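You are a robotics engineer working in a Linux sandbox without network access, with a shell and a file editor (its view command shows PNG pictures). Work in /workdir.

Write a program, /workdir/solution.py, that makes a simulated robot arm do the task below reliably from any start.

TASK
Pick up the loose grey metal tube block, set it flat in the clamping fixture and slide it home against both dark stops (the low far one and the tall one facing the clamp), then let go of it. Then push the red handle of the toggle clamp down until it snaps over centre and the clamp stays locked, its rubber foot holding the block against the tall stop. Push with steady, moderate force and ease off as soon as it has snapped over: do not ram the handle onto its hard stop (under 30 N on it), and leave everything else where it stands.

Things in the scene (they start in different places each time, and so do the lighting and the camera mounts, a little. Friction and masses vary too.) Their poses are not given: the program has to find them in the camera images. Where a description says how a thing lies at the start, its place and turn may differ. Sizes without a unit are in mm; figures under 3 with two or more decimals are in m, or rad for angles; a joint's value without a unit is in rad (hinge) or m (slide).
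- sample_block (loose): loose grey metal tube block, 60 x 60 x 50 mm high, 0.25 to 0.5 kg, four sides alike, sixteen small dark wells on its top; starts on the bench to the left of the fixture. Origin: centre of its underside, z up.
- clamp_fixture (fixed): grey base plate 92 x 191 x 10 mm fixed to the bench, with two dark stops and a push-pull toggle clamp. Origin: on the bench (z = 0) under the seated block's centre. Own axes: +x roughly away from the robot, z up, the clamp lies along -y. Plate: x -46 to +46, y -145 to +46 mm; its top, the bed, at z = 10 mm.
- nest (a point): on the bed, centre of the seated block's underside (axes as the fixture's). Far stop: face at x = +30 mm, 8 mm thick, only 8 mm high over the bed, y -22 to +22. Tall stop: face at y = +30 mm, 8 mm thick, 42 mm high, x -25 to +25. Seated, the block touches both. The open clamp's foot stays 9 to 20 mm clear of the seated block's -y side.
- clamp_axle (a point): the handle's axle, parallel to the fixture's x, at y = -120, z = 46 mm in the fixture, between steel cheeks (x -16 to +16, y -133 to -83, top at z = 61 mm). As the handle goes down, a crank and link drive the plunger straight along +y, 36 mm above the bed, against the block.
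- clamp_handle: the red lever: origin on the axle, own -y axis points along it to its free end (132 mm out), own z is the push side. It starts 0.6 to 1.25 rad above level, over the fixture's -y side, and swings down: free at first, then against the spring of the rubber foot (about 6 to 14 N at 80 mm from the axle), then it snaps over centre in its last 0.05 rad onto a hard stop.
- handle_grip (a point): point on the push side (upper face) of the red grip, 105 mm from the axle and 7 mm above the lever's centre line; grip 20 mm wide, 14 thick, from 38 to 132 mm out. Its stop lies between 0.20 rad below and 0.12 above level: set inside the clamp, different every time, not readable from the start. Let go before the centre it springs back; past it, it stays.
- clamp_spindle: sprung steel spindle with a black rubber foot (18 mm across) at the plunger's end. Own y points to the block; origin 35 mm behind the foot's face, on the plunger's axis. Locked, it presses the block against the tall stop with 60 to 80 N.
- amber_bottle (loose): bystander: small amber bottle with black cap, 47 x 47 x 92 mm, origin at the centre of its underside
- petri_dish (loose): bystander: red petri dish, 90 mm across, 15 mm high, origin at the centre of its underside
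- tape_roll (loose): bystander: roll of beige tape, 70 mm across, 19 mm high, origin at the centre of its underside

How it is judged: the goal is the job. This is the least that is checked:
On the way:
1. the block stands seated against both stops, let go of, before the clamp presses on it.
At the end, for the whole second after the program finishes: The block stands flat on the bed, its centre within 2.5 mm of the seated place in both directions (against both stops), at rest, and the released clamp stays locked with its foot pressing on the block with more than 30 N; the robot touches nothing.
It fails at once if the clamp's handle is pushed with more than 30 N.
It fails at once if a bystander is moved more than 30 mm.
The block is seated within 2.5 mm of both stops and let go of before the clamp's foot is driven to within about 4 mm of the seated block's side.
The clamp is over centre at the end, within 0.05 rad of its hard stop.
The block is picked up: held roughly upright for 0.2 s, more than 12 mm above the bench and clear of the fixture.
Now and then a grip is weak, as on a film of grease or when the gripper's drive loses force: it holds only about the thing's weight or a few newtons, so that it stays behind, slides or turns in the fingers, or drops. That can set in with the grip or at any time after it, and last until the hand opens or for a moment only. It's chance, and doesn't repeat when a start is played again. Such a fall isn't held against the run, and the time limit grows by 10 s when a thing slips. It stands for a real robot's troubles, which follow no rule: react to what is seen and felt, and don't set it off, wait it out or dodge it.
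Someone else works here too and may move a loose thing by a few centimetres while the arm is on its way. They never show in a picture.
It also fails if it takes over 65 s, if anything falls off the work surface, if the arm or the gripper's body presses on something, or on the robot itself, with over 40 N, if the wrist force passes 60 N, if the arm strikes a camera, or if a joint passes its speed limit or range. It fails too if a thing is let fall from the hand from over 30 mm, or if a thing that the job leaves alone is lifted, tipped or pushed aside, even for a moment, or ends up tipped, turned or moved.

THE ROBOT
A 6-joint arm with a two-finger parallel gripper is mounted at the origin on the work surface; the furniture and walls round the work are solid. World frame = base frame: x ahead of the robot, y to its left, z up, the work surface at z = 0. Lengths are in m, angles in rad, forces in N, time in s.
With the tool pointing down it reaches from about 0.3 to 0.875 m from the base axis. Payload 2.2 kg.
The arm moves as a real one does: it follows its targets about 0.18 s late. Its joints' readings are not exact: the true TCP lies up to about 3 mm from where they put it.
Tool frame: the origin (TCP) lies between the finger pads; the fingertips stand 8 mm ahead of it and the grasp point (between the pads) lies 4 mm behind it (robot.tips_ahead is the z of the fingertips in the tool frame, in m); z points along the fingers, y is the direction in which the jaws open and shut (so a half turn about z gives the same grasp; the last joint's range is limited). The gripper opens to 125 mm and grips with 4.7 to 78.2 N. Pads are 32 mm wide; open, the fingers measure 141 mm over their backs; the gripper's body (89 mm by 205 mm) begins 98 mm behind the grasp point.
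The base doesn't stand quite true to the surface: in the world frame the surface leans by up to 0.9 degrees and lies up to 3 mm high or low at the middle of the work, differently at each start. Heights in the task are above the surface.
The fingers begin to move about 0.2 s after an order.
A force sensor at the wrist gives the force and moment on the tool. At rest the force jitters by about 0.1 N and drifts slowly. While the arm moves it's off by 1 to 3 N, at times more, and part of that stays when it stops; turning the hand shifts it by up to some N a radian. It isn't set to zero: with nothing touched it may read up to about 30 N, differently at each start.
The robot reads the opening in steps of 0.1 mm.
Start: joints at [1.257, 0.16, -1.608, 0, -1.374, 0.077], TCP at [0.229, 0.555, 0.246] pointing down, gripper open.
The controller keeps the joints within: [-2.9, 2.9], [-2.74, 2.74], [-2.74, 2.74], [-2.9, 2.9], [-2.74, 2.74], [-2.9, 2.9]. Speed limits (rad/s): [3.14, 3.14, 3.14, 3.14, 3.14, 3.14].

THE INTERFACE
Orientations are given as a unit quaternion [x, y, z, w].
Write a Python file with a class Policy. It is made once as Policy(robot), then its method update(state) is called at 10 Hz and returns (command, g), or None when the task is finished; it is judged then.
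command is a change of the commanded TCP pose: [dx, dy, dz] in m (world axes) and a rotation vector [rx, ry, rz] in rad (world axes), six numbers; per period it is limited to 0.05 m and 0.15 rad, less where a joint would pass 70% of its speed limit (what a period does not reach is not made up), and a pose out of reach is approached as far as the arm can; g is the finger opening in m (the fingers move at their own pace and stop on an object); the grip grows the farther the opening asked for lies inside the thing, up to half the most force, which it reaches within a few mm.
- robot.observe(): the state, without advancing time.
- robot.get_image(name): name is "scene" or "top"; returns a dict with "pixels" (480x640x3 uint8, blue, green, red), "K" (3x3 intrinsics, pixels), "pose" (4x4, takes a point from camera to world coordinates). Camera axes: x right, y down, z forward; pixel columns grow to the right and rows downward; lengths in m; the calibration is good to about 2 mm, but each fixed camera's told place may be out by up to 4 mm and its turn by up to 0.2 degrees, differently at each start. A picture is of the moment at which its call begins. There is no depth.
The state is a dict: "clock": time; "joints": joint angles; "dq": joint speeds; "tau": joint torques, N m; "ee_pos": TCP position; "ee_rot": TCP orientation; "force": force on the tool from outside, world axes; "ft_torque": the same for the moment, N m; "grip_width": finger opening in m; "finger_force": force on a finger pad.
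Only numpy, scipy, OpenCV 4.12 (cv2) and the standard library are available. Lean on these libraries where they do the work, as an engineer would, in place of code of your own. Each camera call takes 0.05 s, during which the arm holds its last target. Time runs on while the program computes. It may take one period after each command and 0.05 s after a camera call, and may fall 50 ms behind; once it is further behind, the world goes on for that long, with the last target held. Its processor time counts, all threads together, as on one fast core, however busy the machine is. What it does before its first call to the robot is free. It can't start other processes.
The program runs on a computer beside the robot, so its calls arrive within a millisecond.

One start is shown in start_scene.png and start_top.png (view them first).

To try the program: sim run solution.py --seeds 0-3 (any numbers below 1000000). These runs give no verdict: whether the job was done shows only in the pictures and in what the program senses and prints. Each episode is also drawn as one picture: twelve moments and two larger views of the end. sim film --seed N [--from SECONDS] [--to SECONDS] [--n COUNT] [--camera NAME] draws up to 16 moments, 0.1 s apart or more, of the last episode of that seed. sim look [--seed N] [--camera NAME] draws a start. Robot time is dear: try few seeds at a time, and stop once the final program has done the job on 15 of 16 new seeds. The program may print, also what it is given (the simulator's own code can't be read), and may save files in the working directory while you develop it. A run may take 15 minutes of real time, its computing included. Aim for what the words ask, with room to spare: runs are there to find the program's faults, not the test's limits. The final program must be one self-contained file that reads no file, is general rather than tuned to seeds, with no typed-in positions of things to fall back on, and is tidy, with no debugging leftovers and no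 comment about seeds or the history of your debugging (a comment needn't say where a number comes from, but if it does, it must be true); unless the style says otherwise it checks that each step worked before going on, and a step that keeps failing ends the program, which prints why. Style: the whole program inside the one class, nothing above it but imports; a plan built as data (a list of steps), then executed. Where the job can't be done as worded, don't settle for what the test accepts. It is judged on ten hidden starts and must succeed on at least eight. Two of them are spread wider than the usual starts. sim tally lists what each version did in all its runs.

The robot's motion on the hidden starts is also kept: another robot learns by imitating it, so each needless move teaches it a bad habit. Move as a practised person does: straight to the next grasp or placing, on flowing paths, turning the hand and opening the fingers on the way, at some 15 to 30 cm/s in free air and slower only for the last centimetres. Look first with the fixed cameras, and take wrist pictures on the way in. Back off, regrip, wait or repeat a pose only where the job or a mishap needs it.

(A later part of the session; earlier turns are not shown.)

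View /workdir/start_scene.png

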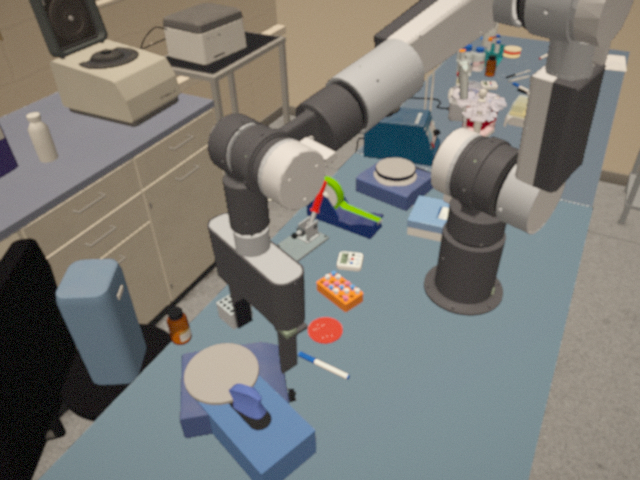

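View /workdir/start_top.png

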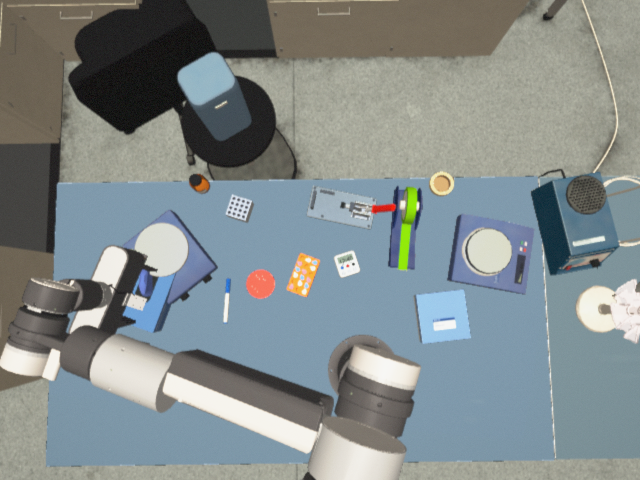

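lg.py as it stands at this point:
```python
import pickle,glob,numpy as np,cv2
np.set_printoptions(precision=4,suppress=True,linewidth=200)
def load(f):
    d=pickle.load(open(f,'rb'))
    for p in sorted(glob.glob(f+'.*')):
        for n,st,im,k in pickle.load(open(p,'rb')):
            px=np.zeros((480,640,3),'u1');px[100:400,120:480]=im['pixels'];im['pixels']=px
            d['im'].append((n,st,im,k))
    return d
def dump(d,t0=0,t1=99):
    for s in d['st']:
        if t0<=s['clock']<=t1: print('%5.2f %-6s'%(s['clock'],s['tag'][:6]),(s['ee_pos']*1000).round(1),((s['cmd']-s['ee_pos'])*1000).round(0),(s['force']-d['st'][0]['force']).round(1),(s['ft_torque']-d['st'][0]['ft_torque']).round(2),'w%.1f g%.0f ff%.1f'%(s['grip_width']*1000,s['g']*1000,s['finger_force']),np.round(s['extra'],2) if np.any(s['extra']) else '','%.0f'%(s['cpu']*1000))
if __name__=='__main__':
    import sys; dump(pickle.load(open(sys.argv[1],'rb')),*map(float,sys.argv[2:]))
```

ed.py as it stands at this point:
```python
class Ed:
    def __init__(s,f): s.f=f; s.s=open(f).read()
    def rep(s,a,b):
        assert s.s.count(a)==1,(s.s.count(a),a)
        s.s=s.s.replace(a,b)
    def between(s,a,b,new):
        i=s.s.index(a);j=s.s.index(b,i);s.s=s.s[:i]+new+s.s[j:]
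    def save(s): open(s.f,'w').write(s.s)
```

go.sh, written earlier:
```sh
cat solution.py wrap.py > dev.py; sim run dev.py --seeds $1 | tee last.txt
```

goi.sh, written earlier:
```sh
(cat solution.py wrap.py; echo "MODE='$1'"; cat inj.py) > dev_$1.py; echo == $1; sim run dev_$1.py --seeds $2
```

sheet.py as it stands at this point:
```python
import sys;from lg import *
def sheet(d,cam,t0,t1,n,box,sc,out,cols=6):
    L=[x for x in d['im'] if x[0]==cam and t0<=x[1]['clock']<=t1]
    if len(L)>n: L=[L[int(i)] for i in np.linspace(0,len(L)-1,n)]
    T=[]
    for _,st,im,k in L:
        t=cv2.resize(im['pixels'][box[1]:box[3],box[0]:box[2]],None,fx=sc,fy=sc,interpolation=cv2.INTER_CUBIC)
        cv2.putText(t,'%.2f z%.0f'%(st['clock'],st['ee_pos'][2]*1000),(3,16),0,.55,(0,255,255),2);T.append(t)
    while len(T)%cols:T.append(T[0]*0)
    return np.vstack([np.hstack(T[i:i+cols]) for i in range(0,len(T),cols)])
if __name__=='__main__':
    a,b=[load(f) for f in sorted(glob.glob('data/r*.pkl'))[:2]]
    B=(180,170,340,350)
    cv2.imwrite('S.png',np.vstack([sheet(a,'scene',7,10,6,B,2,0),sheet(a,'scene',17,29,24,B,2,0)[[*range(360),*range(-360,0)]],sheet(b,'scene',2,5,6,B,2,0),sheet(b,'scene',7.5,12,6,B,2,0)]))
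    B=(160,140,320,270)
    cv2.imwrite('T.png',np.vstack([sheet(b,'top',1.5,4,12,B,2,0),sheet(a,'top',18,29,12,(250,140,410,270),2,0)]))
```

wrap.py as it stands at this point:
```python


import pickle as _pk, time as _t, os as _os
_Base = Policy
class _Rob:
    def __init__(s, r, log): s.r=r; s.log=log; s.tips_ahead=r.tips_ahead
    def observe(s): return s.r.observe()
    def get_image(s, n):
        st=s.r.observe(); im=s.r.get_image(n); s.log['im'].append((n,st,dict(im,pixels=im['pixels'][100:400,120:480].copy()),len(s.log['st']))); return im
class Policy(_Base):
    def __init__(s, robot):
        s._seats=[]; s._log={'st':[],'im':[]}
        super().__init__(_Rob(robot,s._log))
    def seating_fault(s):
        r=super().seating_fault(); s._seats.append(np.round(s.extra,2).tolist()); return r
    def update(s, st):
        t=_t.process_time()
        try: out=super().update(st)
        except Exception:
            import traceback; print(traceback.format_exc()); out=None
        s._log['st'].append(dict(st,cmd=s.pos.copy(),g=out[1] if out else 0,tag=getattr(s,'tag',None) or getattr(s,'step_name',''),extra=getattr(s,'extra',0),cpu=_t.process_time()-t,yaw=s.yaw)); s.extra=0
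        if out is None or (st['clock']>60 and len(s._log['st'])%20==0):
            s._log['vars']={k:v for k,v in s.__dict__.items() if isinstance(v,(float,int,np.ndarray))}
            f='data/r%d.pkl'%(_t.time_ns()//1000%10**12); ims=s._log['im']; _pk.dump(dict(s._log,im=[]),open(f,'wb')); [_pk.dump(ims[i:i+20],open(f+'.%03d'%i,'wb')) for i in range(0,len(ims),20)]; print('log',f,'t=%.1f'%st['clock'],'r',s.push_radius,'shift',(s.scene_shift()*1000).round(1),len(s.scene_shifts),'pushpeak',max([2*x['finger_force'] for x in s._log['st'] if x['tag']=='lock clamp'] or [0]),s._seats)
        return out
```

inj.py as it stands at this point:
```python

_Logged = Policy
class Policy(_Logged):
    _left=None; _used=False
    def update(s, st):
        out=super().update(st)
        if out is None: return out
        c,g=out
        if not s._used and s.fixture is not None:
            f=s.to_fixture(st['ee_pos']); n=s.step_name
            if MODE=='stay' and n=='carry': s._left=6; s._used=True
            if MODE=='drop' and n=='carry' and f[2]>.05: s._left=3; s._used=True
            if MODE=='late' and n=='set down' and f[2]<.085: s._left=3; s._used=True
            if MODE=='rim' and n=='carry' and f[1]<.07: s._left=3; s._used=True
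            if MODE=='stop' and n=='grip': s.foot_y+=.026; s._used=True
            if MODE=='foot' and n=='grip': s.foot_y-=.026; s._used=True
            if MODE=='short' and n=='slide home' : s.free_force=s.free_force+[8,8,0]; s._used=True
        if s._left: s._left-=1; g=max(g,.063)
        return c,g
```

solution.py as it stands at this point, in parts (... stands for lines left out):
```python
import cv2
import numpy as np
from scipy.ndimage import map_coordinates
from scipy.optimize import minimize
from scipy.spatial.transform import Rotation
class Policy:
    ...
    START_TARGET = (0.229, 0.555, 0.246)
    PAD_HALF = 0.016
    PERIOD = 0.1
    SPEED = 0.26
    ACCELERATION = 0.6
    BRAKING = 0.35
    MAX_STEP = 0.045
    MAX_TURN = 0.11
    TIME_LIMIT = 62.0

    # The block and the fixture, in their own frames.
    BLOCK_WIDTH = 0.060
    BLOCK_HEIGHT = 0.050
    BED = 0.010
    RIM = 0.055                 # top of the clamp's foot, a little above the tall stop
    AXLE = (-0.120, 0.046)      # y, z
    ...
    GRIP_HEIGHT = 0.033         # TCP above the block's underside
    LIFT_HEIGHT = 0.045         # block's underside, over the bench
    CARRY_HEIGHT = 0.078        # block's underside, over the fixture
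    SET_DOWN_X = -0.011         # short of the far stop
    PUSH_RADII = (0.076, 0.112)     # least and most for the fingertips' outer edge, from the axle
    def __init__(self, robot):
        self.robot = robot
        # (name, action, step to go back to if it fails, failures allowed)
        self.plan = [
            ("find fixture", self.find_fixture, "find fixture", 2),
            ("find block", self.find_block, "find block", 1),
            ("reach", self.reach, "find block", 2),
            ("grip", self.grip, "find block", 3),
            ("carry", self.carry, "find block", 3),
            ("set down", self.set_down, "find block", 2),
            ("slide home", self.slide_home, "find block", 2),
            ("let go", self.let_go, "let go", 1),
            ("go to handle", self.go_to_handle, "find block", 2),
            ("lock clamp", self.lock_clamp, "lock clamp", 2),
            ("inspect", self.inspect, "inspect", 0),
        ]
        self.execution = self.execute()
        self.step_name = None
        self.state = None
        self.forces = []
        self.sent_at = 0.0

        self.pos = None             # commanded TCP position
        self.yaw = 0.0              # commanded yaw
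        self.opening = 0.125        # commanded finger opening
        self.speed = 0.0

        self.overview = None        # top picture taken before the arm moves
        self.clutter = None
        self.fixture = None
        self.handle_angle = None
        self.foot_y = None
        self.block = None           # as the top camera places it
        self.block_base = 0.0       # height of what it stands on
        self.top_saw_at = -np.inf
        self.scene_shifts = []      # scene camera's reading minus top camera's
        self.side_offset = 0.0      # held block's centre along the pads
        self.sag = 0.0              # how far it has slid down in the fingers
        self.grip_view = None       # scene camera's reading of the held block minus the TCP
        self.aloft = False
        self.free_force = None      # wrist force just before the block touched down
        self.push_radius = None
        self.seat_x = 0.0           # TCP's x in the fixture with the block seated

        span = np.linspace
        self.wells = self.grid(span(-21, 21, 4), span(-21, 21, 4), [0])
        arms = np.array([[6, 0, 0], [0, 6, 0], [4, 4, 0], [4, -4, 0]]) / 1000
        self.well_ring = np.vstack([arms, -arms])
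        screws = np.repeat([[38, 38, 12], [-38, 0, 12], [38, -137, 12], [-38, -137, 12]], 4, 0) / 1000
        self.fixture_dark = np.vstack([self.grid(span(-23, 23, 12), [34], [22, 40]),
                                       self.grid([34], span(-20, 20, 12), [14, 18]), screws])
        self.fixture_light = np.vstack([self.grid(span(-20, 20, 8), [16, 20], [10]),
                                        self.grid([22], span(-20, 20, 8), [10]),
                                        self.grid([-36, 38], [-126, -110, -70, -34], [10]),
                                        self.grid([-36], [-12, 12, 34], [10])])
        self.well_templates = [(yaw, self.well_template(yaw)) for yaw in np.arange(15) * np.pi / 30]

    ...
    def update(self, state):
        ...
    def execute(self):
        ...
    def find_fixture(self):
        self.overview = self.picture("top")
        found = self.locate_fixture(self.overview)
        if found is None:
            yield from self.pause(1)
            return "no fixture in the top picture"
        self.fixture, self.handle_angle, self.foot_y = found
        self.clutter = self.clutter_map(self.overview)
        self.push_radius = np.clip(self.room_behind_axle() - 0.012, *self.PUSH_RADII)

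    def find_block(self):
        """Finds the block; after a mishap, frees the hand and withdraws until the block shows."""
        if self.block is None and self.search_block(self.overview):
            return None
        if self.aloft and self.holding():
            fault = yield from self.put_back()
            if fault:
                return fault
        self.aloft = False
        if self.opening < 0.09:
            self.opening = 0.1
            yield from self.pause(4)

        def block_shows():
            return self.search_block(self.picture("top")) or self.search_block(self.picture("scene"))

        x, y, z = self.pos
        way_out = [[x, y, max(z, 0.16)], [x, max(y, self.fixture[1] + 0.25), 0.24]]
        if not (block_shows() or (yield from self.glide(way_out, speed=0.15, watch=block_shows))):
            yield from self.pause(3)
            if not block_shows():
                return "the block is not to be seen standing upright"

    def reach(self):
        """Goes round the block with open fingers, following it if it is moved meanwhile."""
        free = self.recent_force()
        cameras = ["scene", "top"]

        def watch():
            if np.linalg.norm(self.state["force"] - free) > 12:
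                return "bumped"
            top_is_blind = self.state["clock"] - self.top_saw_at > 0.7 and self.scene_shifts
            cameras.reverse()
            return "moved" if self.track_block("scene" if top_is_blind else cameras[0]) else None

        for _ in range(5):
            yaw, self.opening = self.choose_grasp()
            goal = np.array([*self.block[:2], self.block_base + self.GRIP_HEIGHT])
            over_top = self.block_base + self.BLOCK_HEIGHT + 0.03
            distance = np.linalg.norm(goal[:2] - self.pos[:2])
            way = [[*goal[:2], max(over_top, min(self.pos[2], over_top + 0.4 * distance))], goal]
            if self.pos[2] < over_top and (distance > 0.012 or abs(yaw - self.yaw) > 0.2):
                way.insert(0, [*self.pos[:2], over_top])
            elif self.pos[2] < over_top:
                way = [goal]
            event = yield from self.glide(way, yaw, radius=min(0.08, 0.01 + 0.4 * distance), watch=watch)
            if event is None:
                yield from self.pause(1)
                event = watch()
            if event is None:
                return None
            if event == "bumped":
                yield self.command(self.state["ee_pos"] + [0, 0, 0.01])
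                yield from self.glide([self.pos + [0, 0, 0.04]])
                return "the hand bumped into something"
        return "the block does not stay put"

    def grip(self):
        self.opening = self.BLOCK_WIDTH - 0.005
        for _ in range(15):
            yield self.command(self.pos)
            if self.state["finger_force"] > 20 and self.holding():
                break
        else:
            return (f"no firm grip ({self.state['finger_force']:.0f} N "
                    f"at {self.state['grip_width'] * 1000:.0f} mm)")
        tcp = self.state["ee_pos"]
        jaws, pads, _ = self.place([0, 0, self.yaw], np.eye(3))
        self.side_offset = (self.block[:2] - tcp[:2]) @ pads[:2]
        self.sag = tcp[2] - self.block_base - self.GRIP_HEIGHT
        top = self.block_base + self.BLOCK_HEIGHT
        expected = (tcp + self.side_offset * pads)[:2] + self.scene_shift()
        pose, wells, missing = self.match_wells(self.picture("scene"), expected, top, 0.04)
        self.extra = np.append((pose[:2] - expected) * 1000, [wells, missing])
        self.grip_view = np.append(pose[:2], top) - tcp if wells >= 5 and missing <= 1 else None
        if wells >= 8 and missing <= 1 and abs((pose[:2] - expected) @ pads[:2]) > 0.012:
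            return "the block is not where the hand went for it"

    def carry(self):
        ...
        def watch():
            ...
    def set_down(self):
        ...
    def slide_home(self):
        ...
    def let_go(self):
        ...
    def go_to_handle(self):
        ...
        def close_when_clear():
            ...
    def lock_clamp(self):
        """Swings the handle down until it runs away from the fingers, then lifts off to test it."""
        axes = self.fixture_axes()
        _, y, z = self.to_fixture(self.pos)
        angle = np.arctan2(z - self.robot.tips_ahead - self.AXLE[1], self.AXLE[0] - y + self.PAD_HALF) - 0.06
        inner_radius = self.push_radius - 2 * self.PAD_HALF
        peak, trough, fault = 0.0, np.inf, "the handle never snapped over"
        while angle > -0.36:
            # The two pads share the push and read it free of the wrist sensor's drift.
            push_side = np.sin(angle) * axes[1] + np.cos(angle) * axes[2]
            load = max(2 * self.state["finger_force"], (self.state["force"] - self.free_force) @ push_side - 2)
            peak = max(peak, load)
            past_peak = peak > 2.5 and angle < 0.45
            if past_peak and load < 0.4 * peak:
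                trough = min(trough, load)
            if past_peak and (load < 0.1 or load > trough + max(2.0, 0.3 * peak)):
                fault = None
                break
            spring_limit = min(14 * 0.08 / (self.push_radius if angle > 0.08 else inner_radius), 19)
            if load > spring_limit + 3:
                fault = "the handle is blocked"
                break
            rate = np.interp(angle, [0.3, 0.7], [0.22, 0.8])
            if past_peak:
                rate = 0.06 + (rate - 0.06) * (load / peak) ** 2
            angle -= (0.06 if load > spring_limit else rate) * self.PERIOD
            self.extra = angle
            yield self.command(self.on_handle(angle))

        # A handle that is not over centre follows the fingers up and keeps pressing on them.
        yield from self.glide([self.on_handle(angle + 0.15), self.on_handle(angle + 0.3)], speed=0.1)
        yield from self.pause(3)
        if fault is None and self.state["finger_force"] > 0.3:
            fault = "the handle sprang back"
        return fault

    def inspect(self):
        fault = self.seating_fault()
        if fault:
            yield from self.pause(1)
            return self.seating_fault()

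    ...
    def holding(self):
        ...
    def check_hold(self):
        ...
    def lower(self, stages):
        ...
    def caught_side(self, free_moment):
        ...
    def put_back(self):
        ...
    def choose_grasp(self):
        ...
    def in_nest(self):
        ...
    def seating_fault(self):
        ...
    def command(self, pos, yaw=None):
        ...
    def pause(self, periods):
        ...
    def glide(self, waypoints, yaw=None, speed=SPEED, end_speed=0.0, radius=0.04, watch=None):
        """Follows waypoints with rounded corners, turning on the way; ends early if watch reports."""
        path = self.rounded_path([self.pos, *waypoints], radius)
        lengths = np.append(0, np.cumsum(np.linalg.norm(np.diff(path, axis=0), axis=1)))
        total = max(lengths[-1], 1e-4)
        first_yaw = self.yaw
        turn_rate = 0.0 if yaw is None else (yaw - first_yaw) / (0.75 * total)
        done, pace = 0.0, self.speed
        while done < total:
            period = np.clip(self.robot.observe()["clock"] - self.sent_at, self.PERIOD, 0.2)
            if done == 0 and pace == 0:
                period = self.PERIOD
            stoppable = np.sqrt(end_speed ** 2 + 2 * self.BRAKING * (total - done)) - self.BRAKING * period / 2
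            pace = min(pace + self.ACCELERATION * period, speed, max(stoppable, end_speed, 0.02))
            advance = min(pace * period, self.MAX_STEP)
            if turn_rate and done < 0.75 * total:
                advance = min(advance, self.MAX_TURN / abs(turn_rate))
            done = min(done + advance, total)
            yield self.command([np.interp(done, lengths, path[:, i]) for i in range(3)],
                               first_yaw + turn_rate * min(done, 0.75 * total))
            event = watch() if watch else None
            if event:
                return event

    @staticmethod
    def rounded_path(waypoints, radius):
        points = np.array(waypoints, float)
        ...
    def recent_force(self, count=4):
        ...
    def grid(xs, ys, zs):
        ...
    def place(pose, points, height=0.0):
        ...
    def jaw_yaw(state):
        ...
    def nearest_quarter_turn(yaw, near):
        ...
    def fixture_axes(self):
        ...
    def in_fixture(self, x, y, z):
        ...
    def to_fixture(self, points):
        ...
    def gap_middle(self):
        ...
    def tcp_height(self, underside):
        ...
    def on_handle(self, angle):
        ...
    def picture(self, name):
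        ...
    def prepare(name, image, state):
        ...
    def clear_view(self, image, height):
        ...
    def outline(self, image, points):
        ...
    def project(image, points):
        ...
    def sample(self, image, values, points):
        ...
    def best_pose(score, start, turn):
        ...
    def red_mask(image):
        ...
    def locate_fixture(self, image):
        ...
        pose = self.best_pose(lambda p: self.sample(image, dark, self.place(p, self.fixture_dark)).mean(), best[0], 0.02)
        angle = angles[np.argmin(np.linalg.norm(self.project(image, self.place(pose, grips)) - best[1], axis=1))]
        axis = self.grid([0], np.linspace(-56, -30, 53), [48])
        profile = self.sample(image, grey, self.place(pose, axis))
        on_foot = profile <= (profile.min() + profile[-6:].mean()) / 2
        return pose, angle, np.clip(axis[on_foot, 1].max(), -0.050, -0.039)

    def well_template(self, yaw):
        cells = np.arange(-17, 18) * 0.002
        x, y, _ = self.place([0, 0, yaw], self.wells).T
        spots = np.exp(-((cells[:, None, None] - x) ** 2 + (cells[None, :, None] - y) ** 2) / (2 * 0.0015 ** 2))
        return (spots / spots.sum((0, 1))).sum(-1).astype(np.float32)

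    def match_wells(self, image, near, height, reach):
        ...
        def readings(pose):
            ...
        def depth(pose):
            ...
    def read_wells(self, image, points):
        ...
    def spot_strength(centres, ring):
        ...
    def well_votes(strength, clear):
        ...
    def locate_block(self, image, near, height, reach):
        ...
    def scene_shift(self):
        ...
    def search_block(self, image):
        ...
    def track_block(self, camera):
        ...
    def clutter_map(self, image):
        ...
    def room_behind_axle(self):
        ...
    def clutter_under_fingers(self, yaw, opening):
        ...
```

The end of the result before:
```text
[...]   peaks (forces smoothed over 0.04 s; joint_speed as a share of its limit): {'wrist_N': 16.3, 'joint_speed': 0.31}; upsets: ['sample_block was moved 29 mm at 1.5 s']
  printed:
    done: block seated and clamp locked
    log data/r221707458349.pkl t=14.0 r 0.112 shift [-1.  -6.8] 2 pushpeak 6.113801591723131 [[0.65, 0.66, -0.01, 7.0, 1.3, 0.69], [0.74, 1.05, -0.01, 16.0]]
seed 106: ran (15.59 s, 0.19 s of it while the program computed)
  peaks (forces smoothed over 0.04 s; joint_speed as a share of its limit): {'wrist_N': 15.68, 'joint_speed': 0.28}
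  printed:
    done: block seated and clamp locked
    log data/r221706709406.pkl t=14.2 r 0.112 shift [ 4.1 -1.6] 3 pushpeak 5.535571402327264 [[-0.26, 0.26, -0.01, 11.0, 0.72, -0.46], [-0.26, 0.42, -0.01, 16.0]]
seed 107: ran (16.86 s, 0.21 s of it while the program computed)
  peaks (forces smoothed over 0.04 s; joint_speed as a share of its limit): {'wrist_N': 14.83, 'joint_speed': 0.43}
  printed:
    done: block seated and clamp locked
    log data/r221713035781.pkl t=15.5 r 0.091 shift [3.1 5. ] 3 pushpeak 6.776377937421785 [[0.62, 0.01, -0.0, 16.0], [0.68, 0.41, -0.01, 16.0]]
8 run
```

```bash
cd /workdir; python3 lg.py data/r221681293673.pkl 1.2 16 | tr -s ' '; sim film --seed 102 --from 3.5 --to 8 --n 16
```

```text
 1.27 reach [342.4 426.9 244.9] [ 59. -65. -1.] [ 2.6 -1. -1. ] [-0.17 -0.2 -0.03] w125.0 g125 ff0.0 [-0.02 -0.04 1. ] 18
 1.42 reach [368.2 397.8 244.6] [ 60. -65. -1.] [ 1.6 -1.5 -0.3] [-0.19 -0.16 -0.02] w125.0 g125 ff0.0 [-8.25 0.44 0. ] 18
 1.57 reach [394. 368.7 244.3] [ 60. -65. -1.] [ 1.2 -1.5 -0.4] [-0.21 -0.16 0. ] w125.0 g125 ff0.0 [-0.01 -0.03 1. ] 19
 1.72 reach [419.6 339.4 244. ] [ 59. -64. -12.] [ 1.5 -3. -0.5] [-0.24 -0.17 -0.02] w125.0 g125 ff0.0 [-8.31 0.46 0. ] 20
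 1.87 reach [444.7 309.8 242.3] [ 33. -38. -49.] [ 0.9 -2.7 1.6] [-0.27 -0.13 0. ] w125.0 g125 ff0.0 [-24.38 8.19 1. ] 22
 2.02 reach [470. 282.1 234.5] [ 7. -15. -80.] [ 1.8 -5.3 -0.2] [-0.49 -0.15 -0.01] w125.0 g125 ff0.0 [-8.03 0.24 0. ] 19
 2.17 reach [477.3 271.7 205.6] [ -1. -9. -90.] [-0.3 -1.1 -1.7] [-0.2 0.11 -0.01] w125.0 g125 ff0.0 [-0.03 -0.03 1. ] 17
 2.32 reach [476.7 266.5 167.5] [ -1. -6. -84.] [-1.5 -2.3 -2.4] [-0.15 0.16 -0.01] w125.0 g125 ff0.0 [-7.98 0.3 0. ] 18
 2.47 reach [475.9 262.3 129.1] [ -0. -3. -69.] [-0.8 -0.7 -2.5] [-0.16 0.14 -0.01] w125.0 g125 ff0.0 21
 2.62 reach [475.3 259. 95.2] [ 1. 1. -52.] [-0.8 -1.8 -1.4] [-0.14 0.12 -0. ] w125.0 g125 ff0.0 [-8.03 0.16 0. ] 20
 2.77 reach [475.2 258. 68.7] [ 1. 2. -34.] [-0.2 -1.9 -2.5] [-0.12 0.06 0. ] w125.0 g125 ff0.0 9
 2.92 reach [475.7 258.5 49.7] [ 0. 1. -17.] [-0.8 -1. -0.9] [-0.06 0.02 0. ] w125.0 g125 ff0.0 [-7.97 0.16 0. ] 24
 3.07 reach [475.8 258.8 38.6] [ 0. 1. -6.] [-0.3 -0.3 -0.4] [-0.05 -0. -0.01] w125.0 g125 ff0.0 [-8. 0.2 0. ] 19
 3.22 grip [476.1 259.1 34.9] [-0. 1. -2.] [ 0.2 -0.3 -0.3] [-0.04 -0. -0. ] w125.0 g55 ff0.0 [-7.97 0.19 0. ] 18
 3.37 grip [476.2 259.2 34.3] [-0. 1. -1.] [ 0.1 -0.2 -0.2] [-0.06 -0. 0. ] w125.0 g55 ff0.0 1
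 3.47 grip [476.1 259.2 34.1] [-0. 1. -1.] [ 0.1 -0.2 -0.3] [-0.03 0.01 0. ] w125.0 g55 ff0.0 0
 3.57 grip [475.7 259.4 33.8] [ 0. 0. -1.] [ 0.1 -0.1 -0.3] [-0.03 0.03 -0.01] w108.0 g55 ff0.0 0
 3.67 grip [475.6 259.5 33.7] [ 0. 0. -1.] [ 0.1 -0.2 -0.1] [-0.06 0. -0. ] w81.6 g55 ff0.0 0
 3.77 carry [475.3 259.5 33.5] [1. 0. 5.] [1.4 0. 6.9] [0.07 0.35 0.02] w59.8 g55 ff35.6 [ 2.95 -0.68 9. 0. ] 20
 3.92 carry [475.3 259.6 33.5] [ 0. -1. 28.] [ 0. -0.2 0.1] [ 0. 0.12 -0.01] w59.8 g55 ff39.1 [3. 8.13 7.91] 11
 4.07 carry [473.9 258.7 36.2] [ 1. -10. 60.] [ 0.9 -0.1 -2.8] [ 0.01 -0.18 -0.01] w59.9 g55 ff19.5 [2. 8.45 8.45] 14
 4.22 carry [473.4 258.5 54.7] [ 1. -24. 76.] [ 0.8 1.9 -2.1] [ 0.07 -0.1 -0. ] w59.7 g55 ff19.4 [25. 6.83 0.78] 11
 4.37 find b [475.3 253.3 87.2] [ -1. -18. 43.] [2.9 1.7 0. ] [ 0.11 -0.16 -0.01] w55.3 g100 ff0.0 1
 4.47 find b [473.1 243.9 109.6] [ 1. -9. 21.] [-1. -2.4 -0.3] [-0.26 0.22 -0.01] w55.0 g100 ff0.0 0
 4.57 find b [476.3 240.4 128.1] [-2. -5. 2.] [0.2 1. 3.1] [-0. -0.09 -0.01] w55.0 g100 ff0.0 1
 4.67 find b [473.8 236.8 130.1] [ 0. -2. 0.] [-0.7 -0.7 -0.9] [-0.12 0.09 0. ] w72.0 g100 ff0.0 1
 4.77 reach [473.4 235.7 130.3] [ 1. 2. -5.] [ 0.3 -0.3 -0.3] [-0.06 0.01 -0.01] w94.7 g125 ff0.0 86
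 4.97 reach [473.2 235.1 130.3] [ 2. 14. -25.] [0.6 0. 0.1] [-0.04 -0.03 -0.01] w99.9 g125 ff0.0 [-8.02 0.25 0. ] 18
 5.12 reach [473.6 236. 126.7] [ 3. 22. -50.] [-1.2 -1.3 0.2] [-0.2 0.08 0. ] w105.9 g125 ff0.0 [-8.06 0.29 0. ] 18
 5.27 reach [474.2 244.9 110.4] [ 2. 14. -56.] [-1.3 -0.9 -1.4] [-0.13 0.2 -0.01] w124.0 g125 ff0.0 [-7.95 0.26 0. ] 19
 5.42 reach [476.5 255.5 85.9] [ 0. 3. -46.] [ 0. 1.6 -0.4] [ 0.01 0.08 -0.03] w125.0 g125 ff0.0 [-8.08 0.27 0. ] 28
 5.57 reach [475.5 257.6 61.4] [ 1. 1. -28.] [-0.3 0.1 -1.6] [-0.07 0.05 -0.02] w125.0 g125 ff0.0 [-7.98 0.25 0. ] 20
 5.72 reach [475.9 258.1 45.2] [ 1. 1. -12.] [ 0. 0.2 -0.8] [-0.04 0.01 0.01] w125.0 g125 ff0.0 [-8. 0.27 0. ] 20
 5.87 reach [476.3 258.4 36.7] [ 0. 0. -4.] [-0.2 0.1 -0.6] [-0.04 -0. -0.01] w125.0 g125 ff0.0 [-8.02 0.25 0. ] 20
 6.02 grip [476.6 258.6 34.6] [ 0. 0. -2.] [-0.1 -0.2 -0.4] [-0.04 0.01 0. ] w125.0 g55 ff0.0 [-7.99 0.25 0. ] 19
 6.17 grip [476.6 258.9 34.2] [ 0. -0. -1.] [-0.2 -0.4 -0.2] [-0.03 0.02 0.01] w125.0 g55 ff0.0 1
 6.27 grip [476.4 258.8 33.9] [ 0. -0. -1.] [-0.1 -0.2 -0.5] [-0.04 0.01 -0.01] w125.0 g55 ff0.0 1
 6.37 grip [476.3 258.7 33.8] [ 0. 0. -1.] [ 0.1 -0.2 -0.4] [-0.04 0.01 0.01] w108.0 g55 ff0.0 1
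 6.47 grip [476.3 258.7 33.6] [ 0. 0. -1.] [ 0. -0.3 -0.4] [-0.01 0.02 -0. ] w81.6 g55 ff0.0 1
 6.57 carry [476. 258.5 33.5] [1. 0. 6.] [ 1.9 -0.1 6.9] [0.15 0.46 0.03] w59.9 g55 ff36.1 [ 2.84 -0.01 10. 0. ] 19
 6.72 carry [476.1 258.6 33.5] [ 0. -1. 28.] [-0.1 0. -0.1] [ 0.02 0.1 -0.01] w59.9 g55 ff39.1 [-2. 10. 10.] 11
 6.87 carry [474.3 257.5 35.9] [ 1. -10. 60.] [ 0.4 0. -4.2] [ 0.01 -0.06 -0.01] w59.9 g55 ff39.1 [3. 9.19 8.99] 15
 7.02 carry [474.1 257.5 54.5] [ -1. -44. 56.] [ 0.8 2.2 -3.6] [ 0.21 -0.14 -0.01] w59.9 g55 ff39.1 [3. 9.7 9.6] 17
 7.17 carry [475.8 251.8 86.4] [ -6. -72. 25.] [ 0.2 2.5 -1.3] [ 0.27 -0.05 0.01] w59.9 g55 ff39.1 [0. 9.71 9.71] 17
 7.32 carry [476.2 225.4 108.8] [ -9. -72. 1.] [-0.1 -1.4 -1.5] [-0.18 -0.03 0. ] w59.9 g55 ff39.1 [3. 9.72 9.52] 18
 7.47 carry [472.7 191.5 113.9] [ -6. -54. -11.] [ 0.4 -2.5 -3.4] [-0.34 0.04 -0.02] w59.9 g55 ff39.1 [3. 9.79 9.7 ] 16
 7.62 carry [469.5 163. 113.3] [ -4. -30. -20.] [ 0.5 -2.3 -2.9] [-0.26 0.01 -0.02] w59.9 g55 ff39.1 [3. 9.22 8.97] 11
 7.77 carry [466.9 143.1 106.4] [ -1. -11. -15.] [-0.5 -1.7 -4.2] [-0.25 0.1 -0.02] w59.9 g55 ff39.1 [3. 6.96 6.6 ] 11
 7.92 set do [466. 134.8 97.7] [-0. -2. -8.] [ 0.4 -0.3 -4.3] [-0.1 -0.02 -0.02] w59.9 g55 ff39.1 [3. 7.36 7.15] 11
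 8.07 set do [465.4 133. 93.2] [ 0. -1. -6.] [ 0. -0.3 -3.9] [-0.03 0.01 -0.01] w59.9 g55 ff39.1 1
 8.17 set do [465.9 133. 91.8] [-0. -1. -6.] [ 0.4 -0.2 -3. ] [-0.02 0. -0.02] w59.9 g55 ff39.1 1
 8.27 set do [465.7 132.8 89.7] [ 0. -0. -6.] [ 0.1 -0. -3.1] [-0.03 0.01 -0.01] w59.9 g55 ff39.1 0
 8.37 set do [465.4 132.6 87.5] [ 0. -0. -6.] [ 0.2 0. -3. ] [-0.01 0.02 0. ] w59.9 g55 ff39.1 1
 8.47 set do [465.4 132.4 85.4] [ 0. 0. -6.] [ 0.1 -0.2 -3.2] [-0.03 -0. -0.01] w59.9 g55 ff39.1 1
 8.57 set do [465.4 132.3 83.4] [ 0. 0. -8.] [-0. -0.3 -3.5] [-0.02 0.01 0. ] w59.9 g55 ff39.1 1
 8.67 set do [465.5 132.3 81.4] [ 0. 0. -11.] [-0.4 0.1 -2.8] [-0.04 0.03 -0.01] w59.9 g55 ff39.1 1
 8.77 set do [465.8 132.4 78.3] [ 0. 0. -12.] [ 0. -0.4 -2.6] [-0.02 -0.02 0.02] w59.9 g55 ff39.1 1
 8.87 set do [465.4 132.2 74. ] [ 0. 0. -12.] [-0.4 0.2 -2.9] [-0.01 0. -0.01] w59.9 g55 ff39.1 1
 8.97 set do [465.3 132.2 69.4] [ 1. 0. -12.] [-0.2 -0.1 -2.7] [-0.01 0.01 -0. ] w59.9 g55 ff39.1 1
 9.07 set do [465.3 132.2 65. ] [ 0. 0. -12.] [ 0.1 -0.5 -2.8] [-0.03 0.01 -0.01] w59.9 g55 ff39.1 1
 9.17 set do [465.4 132.2 60.5] [ 0. 0. -11.] [ 0.1 -0.4 -2.8] [-0.03 0.01 0. ] w59.9 g55 ff39.1 1
 9.27 set do [465.4 132.2 56.1] [ 0. 0. -8.] [-0.3 -0.3 -3.1] [-0.01 -0.02 -0.01] w59.9 g55 ff39.1 1
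 9.37 set do [465.2 132.1 52.2] [ 1. 0. -5.] [ 0.1 -0.1 -3.3] [-0.03 -0. -0. ] w59.9 g55 ff39.1 1
 9.47 set do [465.1 132.2 49.9] [ 1. 0. -4.] [-0.2 -0.1 -3.4] [-0.03 0.01 -0. ] w59.9 g55 ff39.1 1
 9.57 set do [465.5 132.3 48.6] [ 0. 0. -4.] [ 0.1 -0. -3.1] [-0.01 0. -0.01] w59.9 g55 ff39.1 1
 9.67 set do [465.6 132.3 47.5] [ 0. 0. -4.] [ 0.2 -0.1 -3.2] [-0.01 0.01 -0.01] w59.9 g55 ff39.1 1
 9.77 set do [465.5 132.3 46.2] [ 0. 0. -4.] [-0.2 -0.1 -3. ] [-0.01 0.01 -0.01] w59.9 g55 ff39.1 1
 9.87 set do [465.4 132.3 44.9] [ 0. 0. -4.] [-0.1 -0.3 -2.9] [-0.02 0.01 0. ] w59.9 g55 ff39.1 1
 9.97 set do [465.4 132.3 43.7] [ 0. 0. -4.] [-0. -0.1 -3.1] [-0.03 0.01 0.01] w59.9 g55 ff39.1 1
10.07 set do [465.4 132.3 42.4] [ 0. 0. -4.] [-0.1 0.2 -3.5] [-0.02 0.03 0. ] w59.9 g55 ff39.1 1
10.17 set do [465.8 132.4 42.2] [0. 0. 0.] [-1.7 0.2 7.3] [-0.02 0.63 -0. ] w59.8 g55 ff39.1 1
10.27 slide [466.1 132.4 42.2] [1. 2. 1.] [-2.9 -0.1 13.1] [-0.11 0.98 -0.02] w59.8 g55 ff39.1 1
10.37 slide [466.1 132.4 42.2] [3. 3. 1.] [-2.2 -0.3 10.6] [-0.11 0.87 -0. ] w59.8 g55 ff39.1 1
10.47 slide [466.1 132.4 42.3] [5. 5. 1.] [-1.4 -0.4 4.5] [-0.19 0.49 0.01] w59.9 g55 ff39.1 1
10.57 slide [467.1 132.9 42.3] [6. 5. 1.] [-0.3 -0.7 -0.8] [-0.21 0.11 0.01] w59.9 g55 ff39.1 1
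10.67 slide [468.7 134.5 42.4] [6. 5. 1.] [-0.3 -0.1 -3.4] [-0.01 0.01 0.01] w59.9 g55 ff39.1 0
10.77 slide [470.7 136.4 42.8] [6. 5. 0.] [ 0.2 -0.1 -3.3] [ 0.01 0.03 -0.01] w59.9 g55 ff39.1 1
10.87 slide [472.9 138.3 43.2] [ 6. 5. -0.] [ 0.1 -0.1 -3.1] [-0.02 0.01 -0.01] w59.9 g55 ff39.1 1
10.97 slide [473.7 138.6 43. ] [ 7. 5. -0.] [-0.8 -5.2 -2.5] [-1.27 0.24 -0.1 ] w59.9 g55 ff39.1 1
11.07 slide [474.2 138.5 42.6] [8. 5. 0.] [-3.3 -8.5 1.3] [-2.05 0.7 -0.12] w59.8 g55 ff39.1 1
11.17 slide [475.4 138.4 42.7] [8. 4. 0.] [ -3.9 -11.1 2.8] [-2.65 0.91 -0.16] w59.8 g55 ff39.1 1
11.27 slide [475.7 138.4 42.7] [9. 4. 1.] [ -7. -12.5 6.4] [-2.88 1.58 -0.21] w59.8 g55 ff39.1 1
11.37 slide [475.8 138.4 42.8] [10. 3. 1.] [ -9.3 -12.3 8.9] [-2.79 2.15 -0.24] w59.8 g55 ff39.1 1
11.47 let go [475.9 138.3 42.9] [0. 0. 0.] [-11.6 -9.9 10. ] [-2.15 2.77 -0.28] w59.8 g55 ff39.1 1
11.57 let go [475.9 138.3 42.9] [-0. 0. -0.] [-12.3 -7.9 9.6] [-1.71 3.08 -0.26] w59.8 g85 ff39.1 1
11.67 let go [475.7 138.3 42.8] [0. 0. 0.] [-4. -5.2 -1.3] [-1.24 1.09 -0.25] w59.8 g85 ff39.1 1
11.77 let go [475.4 138.3 42.9] [ 0. 0. -0.] [-0.9 -3.5 -3.9] [-0.87 0.24 -0.09] w59.9 g85 ff39.1 1
11.87 go to [477.9 140.1 44.6] [-2. -2. 4.] [0.4 0.3 0.1] [-0.01 -0.07 0.01] w76.5 g85 ff0.0 1
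11.97 go to [476.8 139.8 44.3] [-1. -1. 17.] [-0.1 0.2 -1.2] [-0.01 0.04 0. ] w84.0 g85 ff0.0 1
12.07 go to [475.9 139.1 46.3] [ 0. -1. 33.] [ 0.2 0.7 -1.4] [-0.03 -0.02 -0.01] w84.9 g85 ff0.0 1
12.17 go to [473.4 137.9 53.1] [ 2. -3. 49.] [-0. -0.4 -1.9] [-0.06 0.06 -0.01] w85.0 g85 ff0.0 1
12.27 go to [473.8 137.7 67.3] [ -0. -19. 55.] [-0.3 0.3 -1.8] [-0. 0.01 -0. ] w85.0 g85 ff0.0 1
12.37 go to [474.8 136.2 87.4] [ -4. -41. 45.] [ 0.7 0. -1. ] [0.09 0.01 0. ] w85.0 g0 ff0.0 1
12.47 go to [474.8 127.8 108.8] [ -8. -58. 31.] [0.2 0.9 0.4] [ 0.09 0.01 -0. ] w85.0 g0 ff0.0 1
12.57 go to [474.1 110.9 125.7] [-10. -63. 20.] [-0.4 0.4 0.2] [ 0.03 0.03 -0.01] w85.0 g0 ff0.0 1
12.67 go to [472.1 88.5 136.9] [-10. -59. 11.] [-0.3 -0.1 0.7] [-0.04 -0.01 -0. ] w67.9 g0 ff0.0 1
12.77 go to [468.4 65.3 143.8] [ -9. -52. 4.] [-0.1 -1.8 -1. ] [-0.08 0.06 -0.01] w41.6 g0 ff0.0 1
12.87 go to [465.8 44.3 148.5] [ -8. -43. -2.] [-0. -0.1 0.6] [-0.1 0.05 -0.02] w14.2 g0 ff0.0 1
12.97 go to [463.4 26.2 150.4] [ -6. -29. -5.] [ 0. -0.8 -0.3] [-0.1 0.04 0. ] w1.7 g0 ff0.0 1
13.07 lock c [461.1 11.5 150.1] [ -4. -20. -8.] [-0.2 -0.9 -0.4] [-0.13 0.02 0. ] w0.4 g0 ff0.0 1.03 46
13.27 lock c [457.1 -1.3 146.8] [ -1. -14. -8.] [-0.6 0.2 -0.1] [-0.03 0.08 -0. ] w0.4 g0 ff0.0 0.95 1
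13.37 lock c [457.6 -5. 145.7] [ -2. -17. -12.] [ 0.1 -0.2 0.6] [-0.02 0.02 0. ] w0.4 g0 ff0.0 0.87 1
13.47 lock c [456.6 -10.8 142.3] [ -2. -18. -13.] [ 0.5 -0.1 -0.7] [-0.02 0.01 -0. ] w0.4 g0 ff0.0 0.79 1
13.57 lock c [455.4 -17.4 137.9] [ -2. -17. -14.] [-0.6 0.6 2.1] [ 0.3 0. -0.01] w0.4 g0 ff1.6 0.71 1
13.67 lock c [454.6 -24.1 133.3] [ -2. -16. -15.] [-0. 0.1 0.9] [ 0.02 0.05 -0.02] w0.4 g0 ff0.5 0.63 1
13.77 lock c [453.8 -30.3 128.2] [ -1. -14. -16.] [-0.5 -0.2 1.2] [-0.03 0.06 0. ] w0.4 g0 ff0.4 0.56 1
13.87 lock c [453.1 -36. 122.5] [ -1. -11. -15.] [ 0.1 -0.5 1.1] [-0.08 0.02 0.01] w0.4 g0 ff0.4 0.5 1
13.97 lock c [452.4 -40.9 116.9] [ -1. -9. -14.] [ 0.4 -0.6 0.3] [-0.11 -0. 0.01] w0.4 g0 ff0.4 0.45 1
14.07 lock c [451.8 -44.8 111.6] [-0. -5. -9.] [ 0.6 -0.1 0.3] [-0.12 -0.02 0.01] w0.4 g0 ff0.4 0.44 1
14.17 lock c [451.4 -47.9 107. ] [ 0. -3. -5.] [ 0.3 -0.6 0.4] [-0.14 -0.04 0. ] w0.4 g0 ff0.4 0.43 1
14.27 lock c [451.2 -49.5 104.5] [ 0. -2. -5.] [-0. 0.3 2.2] [-0.01 0.03 -0. ] w0.4 g0 ff1.3 0.41 1
14.37 lock c [451.3 -50.2 103.5] [1. 3. 3.] [-0.4 0.3 3. ] [ 0.03 0.15 -0.02] w0.4 g0 ff1.6 1
14.47 lock c [451.1 -51. 102.1] [ 2. 10. 13.] [-0.2 -0.1 3.5] [-0.05 0.1 -0.01] w0.4 g0 ff1.9 1
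14.57 lock c [450.9 -50.5 102.9] [ 2. 13. 18.] [ 1.1 -1. 1.5] [-0.29 -0.23 0.01] w0.4 g0 ff1.1 1
14.67 lock c [449.5 -46.1 107.9] [ 4. 11. 15.] [-1. 0.2 -0.8] [-0.03 0.11 -0.01] w0.4 g0 ff0.0 1
14.77 lock c [451.5 -41.1 115.5] [2. 7. 8.] [-0.3 0.1 0.4] [ 0. -0.01 0. ] w0.4 g0 ff0.0 1
14.87 lock c [453. -37.3 120.9] [1. 3. 3.] [ 0.1 -0. 0.2] [-0.02 -0.01 0.01] w0.4 g0 ff0.0 1
14.97 lock c [453.1 -35.6 123. ] [0. 1. 1.] [ 0. -0.4 -0.4] [-0.02 0.01 -0.02] w0.4 g0 ff0.0 1
15.07 lock c [452.8 -35.1 123.4] [1. 0. 0.] [-0. -0.1 -0.6] [-0.03 0.01 0. ] w0.4 g0 ff0.0 1
15.17 inspec [452.7 -35. 123.6] [1. 0. 0.] [-0. -0.3 -0.7] [-0.03 0.01 -0.01] w0.4 g0 ff0.0 [ 0.42 0.32 -0. 16. ] 20
picture: /workdir/pics/part_0_102.png
```

```bash
cd /workdir; python3 - <<'E'
from ed import Ed
e=Ed('solution.py')
e.between("        peak, trough, fault = 0.0","    def inspect(",'''        peak, trough, last_load = 0.0, np.inf, 0.0
        fault = "the handle never snapped over"
        while angle > -0.36:
            # The two pads share the push and read it free of the wrist sensor's drift.
            push_side = np.sin(angle) * axes[1] + np.cos(angle) * axes[2]
            load = max(2 * self.state["finger_force"], (self.state["force"] - self.free_force) @ push_side - 2)
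            if angle < 0.45:
                peak = max(peak, min(load, last_load))
            last_load = load
            if peak > 2.5 and angle < 0.27:
                if load < 0.4 * peak:
                    trough = min(trough, load)
                ran_away, on_stop = load < 0.1, load > trough + max(2.0, 0.3 * peak)
                if ran_away or on_stop:
                    fault = None
                    break
            spring_limit = min(14 * 0.08 / (self.push_radius if angle > 0.08 else inner_radius), 19)
            if load > spring_limit + 3:
                fault = "the handle is blocked"
                break
            rate = np.interp(angle, [0.3, 0.7], [0.22, 0.8])
            if peak > 2.5:
                rate = 0.06 + (rate - 0.06) * min(load / peak, 1) ** 2
            angle -= (0.06 if load > spring_limit else rate) * self.PERIOD
            self.extra = angle
            yield self.command(self.on_handle(angle))

        # A handle that is not over centre follows the fingers up.
        yield from self.glide([self.on_handle(angle + 0.15), self.on_handle(angle + 0.3)], speed=0.1)
        yield from self.pause(2)
        seen = self.measure_handle(self.picture("scene"))
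        print('lock', round(angle, 3), seen, peak, fault, ran_away if peak > 2.5 else None)
        if self.state["finger_force"] > 0.3 or (seen is not None and seen > angle + 0.2):
            return fault or "the handle sprang back"
        return fault

''')
e.rep("    def well_template(",'''    def measure_handle(self, image):
        """The handle's angle above level as the scene camera shows it, or None if it is hidden."""
        angles = np.arange(-0.35, 1.3, 0.01)[:, None]
        radii = np.linspace(0.045, 0.125, 17)
        line = np.dstack([0 * angles * radii, self.AXLE[0] - radii * np.cos(angles), self.AXLE[1] + radii * np.sin(angles)])
        red = cv2.GaussianBlur(self.red_mask(image).astype(np.float32), (0, 0), 1.5)
        scores = self.sample(image, red, self.place(self.fixture + [*self.scene_shift(), 0], line)).mean(1)
        self.dbg = scores.max()
        return angles[scores.argmax(), 0] if scores.max() > 0.3 else None

    def well_template(''')
e.save()
E
cat > off3.py <<'E'
from lg import *
from solution import Policy
class R: tips_ahead=.008
for f in sorted(glob.glob('data/r*.pkl')):
    d=load(f);p=Policy(R());v=d['vars']
    if 'fixture' not in v: continue
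    L=[s for s in d['st'] if s['tag']=='lock clamp' and np.ndim(s['extra'])==0 and s['extra']]
    sc=[x for x in d['im'] if x[0]=='scene']
    p.fixture=v['fixture']
    p.overview=p.prepare('top',d['im'][0][2],d['im'][0][1]);p.clutter=p.clutter_map(p.overview);p.search_block(p.overview)
    # TCP when the block was moved
    prev=None;mv=''
    for n,st,im,k in d['im'][1:]:
        if d['st'][min(k,len(d['st'])-1)]['tag'] not in('reach','grip'): break
        p.picture=lambda n:p.prepare(n,im,st);b=p.block.copy()
        if p.track_block(n): mv+=' moved@%.2f %s d=%.0f z=%.0f by %.0f'%(st['clock'],n,np.linalg.norm(st['ee_pos'][:2]-b[:2])*1000,st['ee_pos'][2]*1000,np.linalg.norm(b[:2]-p.block[:2])*1000)
    n,st,im,k=sc[-1]
    print(f,round(L[-1]['extra'],2) if L else None,'a0 %.2f'%v['handle_angle'],p.measure_handle(p.prepare(n,im,st)),round(p.dbg,2),mv)
for f in sorted(glob.glob('data/r*.pkl'))[:2]:
    d=load(f);p=Policy(R());p.fixture,a,_=p.locate_fixture(p.prepare('top',d['im'][0][2],d['im'][0][1]));n,st,im,k=d['im'][-1];p.scene_shifts=[[.0032,-.0005] if a>1 else [-.0065,.0044]]
    print(p.measure_handle(p.prepare(n,im,st)),p.dbg)
E
python3 off3.py
```

```text
data/r221180444000.pkl 0.01 a0 0.95 0.9500000000000012 0.9 
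data/r221182718789.pkl 0.13 a0 1.10 1.1700000000000013 0.91 
data/r221187275844.pkl 0.12 a0 1.05 None 0.0  moved@0.77 scene d=195 z=231 by 25
data/r221204368828.pkl -0.21 a0 0.95 0.9300000000000012 0.88  moved@1.96 scene d=5 z=170 by 19
data/r221336481123.pkl -0.18 a0 0.90 0.9100000000000011 0.9 
data/r221336980136.pkl 0.01 a0 0.90 0.810000000000001 0.92 
data/r221342923851.pkl 0.12 a0 1.05 1.0500000000000012 0.9 
data/r221356210864.pkl -0.08 a0 0.95 0.9300000000000012 0.88  moved@1.79 top d=26 z=200 by 19
data/r221366224418.pkl -0.15 a0 0.85 0.810000000000001 0.87 
data/r221375222395.pkl -0.0 a0 1.05 None 0.02  moved@1.69 scene d=31 z=181 by 16
data/r221376536569.pkl -0.0 a0 1.10 None 0.05  moved@1.65 scene d=54 z=189 by 22
data/r221388683852.pkl -0.06 a0 0.90 0.9000000000000011 0.95 
data/r221438671881.pkl -0.18 a0 0.90 0.9100000000000011 0.9 
data/r221463536442.pkl None a0 1.05 1.0400000000000014 0.89 
data/r221488274064.pkl 0.01 a0 0.90 0.800000000000001 0.87 
data/r221524045435.pkl -0.0 a0 1.05 None 0.0  moved@1.72 scene d=31 z=181 by 16
data/r221561994152.pkl -0.0 a0 1.10 None 0.09  moved@1.58 scene d=54 z=189 by 22
data/r221597640564.pkl -0.15 a0 0.85 0.810000000000001 0.87 
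data/r221663847014.pkl 0.1 a0 1.00 0.9900000000000012 0.88 
data/r221669358010.pkl 0.01 a0 0.95 0.8900000000000011 0.89  moved@1.50 top d=112 z=221 by 18
data/r221681293673.pkl 0.41 a0 1.00 1.0000000000000013 0.9  moved@1.87 top d=80 z=242 by 26
data/r221682521447.pkl 0.09 a0 1.05 1.0400000000000014 0.9 
data/r221692526646.pkl -0.14 a0 0.85 0.810000000000001 0.89 
data/r221706709406.pkl 0.15 a0 1.15 1.1100000000000012 0.94 
data/r221707458349.pkl 0.08 a0 1.05 1.0200000000000014 0.94  moved@1.68 scene d=21 z=178 by 29
data/r221713035781.pkl -0.11 a0 0.95 None 0.02 
0.12000000000000044 0.8964895
-0.16999999999999982 0.79120463
```

```bash
cd /workdir; python3 - <<'E'
from ed import Ed
import re
e=Ed('solution.py')
e.s=''.join(l for l in e.s.splitlines(True) if not re.search(r"self\.extra|self\.dbg|print\('lock'",l))
e.rep("MAX_TURN = 0.11","MAX_TURN = 0.10")
e.rep('''                ran_away, on_stop = load < 0.1, load > trough + max(2.0, 0.3 * peak)
                if ran_away or on_stop:''','''                ran_away = load < 0.1 and not self.feel_for_stop
                if ran_away or load > trough + max(2.0, 0.3 * peak):''')
e.between('''        if self.state["finger_force"] > 0.3 or''',"    def inspect(",'''        if fault:
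            self.push_radius = max(self.push_radius - 0.012, self.PUSH_RADII[0])
            return fault
        if self.state["finger_force"] > 0.3 or (seen is not None and seen > min(angle + 0.2, 0.28)):
            self.feel_for_stop = True
            return "the handle sprang back"

''')
e.rep("        self.push_radius = None\n","        self.push_radius = None\n        self.feel_for_stop = False  # on a second push: go on gently until the hard stop is felt\n")
e.between("        for _ in range(15):\n            yield self.command(self.pos)",'        tcp = self.state["ee_pos"]','''        widths = []
        while not (self.holding() and self.state["finger_force"] > 20):
            widths.append(self.state["grip_width"])
            if len(widths) > 5 and widths[-3] - widths[-1] < 0.0005:
                return f"no firm grip ({self.state['finger_force']:.0f} N at {widths[-1] * 1000:.0f} mm)"
            yield self.command(self.pos)
''')
e.rep('''        if self.opening < 0.09:
            self.opening = 0.1
''','''        if self.opening < self.reach_opening:
            self.opening = self.reach_opening
''')
e.rep("            yaw, self.opening = self.choose_grasp()\n","            yaw, self.opening = self.choose_grasp()\n            self.reach_opening = self.opening\n")
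e.rep("        self.speed = 0.0\n","        self.reach_opening = 0.125  # opening that had room round the block\n        self.speed = 0.0\n")
e.rep('''                event = watch()
            if event is None:
                return None
''','''                event = watch()
            if event is None:
                if np.linalg.norm((self.state["ee_pos"] - goal)[:2]) < 0.005:
                    return None
                # The controller has dropped part of the commands: count on from where the hand is.
                yield from self.pause(3)
                self.pos, self.yaw = self.state["ee_pos"].copy(), self.jaw_yaw(self.state)
''')
e.rep('''            fault = yield from self.put_back()
            if fault:
                return fault
''','''            yield from self.put_back()
''')
e.rep("        jaws, pads, _ = self.place([0, 0, self.yaw], np.eye(3))","        pads = self.place([0, 0, self.yaw], [0, 1, 0])")
e.save()
e=Ed('wrap.py')
e.between("    def seating_fault(s):","    def update(s, st):",'''    def match_wells(s,im,near,h,reach):
        r=super().match_wells(im,near,h,reach)
        if s.step_name in('go to handle','inspect'):
            o=s.to_fixture([*(r[0][:2]-s.scene_shift()*(im['name']=='scene')),0])*1000
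            s._seats.append('%s(%.1f,%.1f)%d'%(im['name'][0],o[0],o[1],r[1]))
        return r
    def measure_handle(s,im):
        r=super().measure_handle(im); s._seats.append('handle %s pushed %.2f'%(r and round(r,2),s._a-.3)); return r
    def on_handle(s,a):
        s._a=a; s.extra=a; return super().on_handle(a)
''')
e.save()
e=Ed('inj.py')
e.rep("            if MODE=='short'","""            if MODE=='jam' and n=='grip': s._fy=s.foot_y; s.foot_y+=.07; s._used=True
            if MODE=='slid' and n=='carry': s.GRIP_HEIGHT=.033; s.grip_view[2]+=.012; s._used=True
            if MODE=='early' and n=='lock clamp' and s._a<.26 and st['finger_force']>1.4: s._fake=1; s._used=True
            if MODE=='near' and n=='grip': s.push_radius=.076; s._used=True
            if MODE=='short'""")
e.rep("        out=super().update(st)\n","""        if MODE=='slid' and not s._used: s.GRIP_HEIGHT=.045
        if MODE=='jam' and s._used and s.step_name=='reach': s.foot_y=s._fy
        if getattr(s,'_fake',0): st=dict(st,finger_force=0.,force=s.free_force); s._fake=0
        out=super().update(st)
        if out is None: print('sag',s.sag)
""")
e.save()
E
sh goi.sh jam 5; sh goi.sh slid 6; sh goi.sh early 7; sh goi.sh near 5;  sh goi.sh drop 10; sh go.sh 102
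```

```text
== jam
seed 5: ran (30.73 s, 0.13 s of it while the program computed)
  peaks (forces smoothed over 0.04 s; joint_speed as a share of its limit): {'wrist_N': 22.14, 'joint_speed': 0.46}
  printed:
    'set down': the block does not go in between the stop and the foot; going back to 'find block'
    done: block seated and clamp locked
    log data/r221849412405.pkl t=29.3 r 0.112 shift [ 3.4 -3.5] 3 pushpeak 6.227558915461486 ['t(0.4,0.7)11', 's(0.5,2.4)16', 'handle -0.22 pushed -0.19', 't(0.4,0.8)16']
    sag 0.000581747496243526
seed 5 drawn, picture: /workdir/pics/film_45_5.png
1 run
== slid
seed 6: ran (15.78 s, 0.23 s of it while the program computed)
  peaks (forces smoothed over 0.04 s; joint_speed as a share of its limit): {'wrist_N': 14.73, 'joint_speed': 0.28}
  printed:
    done: block seated and clamp locked
    log data/r221879120118.pkl t=14.4 r 0.112 shift [8.7 0.5] 4 pushpeak 5.751171905554244 ['t(-13.1,0.5)7', 's(0.1,0.8)15', 'handle 0.08 pushed 0.12', 't(0.9,1.0)16']
    sag 0.014698037400139407
seed 6 drawn, picture: /workdir/pics/film_46_6.png
1 run
== early
seed 7: ran (18.12 s, 0.12 s of it while the program computed)
  peaks (forces smoothed over 0.04 s; joint_speed as a share of its limit): {'wrist_N': 16.89, 'joint_speed': 0.45}
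  printed:
    'lock clamp': the handle sprang back; going back to 'lock clamp'
    done: block seated and clamp locked
    log data/r221903897556.pkl t=16.7 r 0.112 shift [ 1.9 -3.6] 3 pushpeak 6.995830755886345 ['t(-0.2,-0.0)14', 'handle 0.36 pushed 0.26', 'handle -0.1 pushed -0.03', 't(-0.2,0.3)16']
    sag 0.000575829829283038
seed 7 drawn, picture: /workdir/pics/film_47_7.png
1 run
== near
seed 5: ran (15.88 s, 0.23 s of it while the program computed)
  peaks (forces smoothed over 0.04 s; joint_speed as a share of its limit): {'wrist_N': 16.59, 'joint_speed': 0.46}
  printed:
    done: block seated and clamp locked
    log data/r221929301067.pkl t=14.5 r 0.076 shift [ 3.4 -3.6] 3 pushpeak 10.534298974239391 ['t(0.6,0.9)5', 's(0.6,2.4)15', 'handle -0.22 pushed -0.19', 't(0.5,0.8)16']
    sag 0.0006474713857642853
seed 5 drawn, picture: /workdir/pics/film_48_5.png
1 run
== drop
seed 10: ran (19.73 s, 0.23 s of it while the program computed)
  peaks (forces smoothed over 0.04 s; joint_speed as a share of its limit): {'wrist_N': 15.51, 'joint_speed': 0.36}
  printed:
    'carry': the block slipped out of the fingers; going back to 'find block'
    done: block seated and clamp locked
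    log data/r221967907247.pkl t=18.3 r 0.112 shift [ 0.5 -2.1] 3 pushpeak 5.811697766787063 ['t(0.9,1.2)11', 's(0.2,2.2)15', 'handle -0.22 pushed -0.15', 't(1.0,1.1)16']
    sag 0.0005891822168595379
seed 10 drawn, picture: /workdir/pics/film_49_10.png
1 run
seed 102: ran (15.82 s, 0.27 s of it while the program computed)
  peaks (forces smoothed over 0.04 s; joint_speed as a share of its limit): {'wrist_N': 19.33, 'joint_speed': 0.22}; upsets: ['sample_block was moved 26 mm at 1.9 s']
  printed:
    done: block seated and clamp locked
    log data/r221999746270.pkl t=14.4 r 0.099 shift [-8.2  0.3] 5 pushpeak 6.867984539467216 ['t(0.4,0.1)10', 's(-0.3,1.9)15', 'handle 0.0 pushed 0.04', 't(0.4,0.4)16']
seed 102 drawn, picture: /workdir/pics/film_50_102.png
1 run
```

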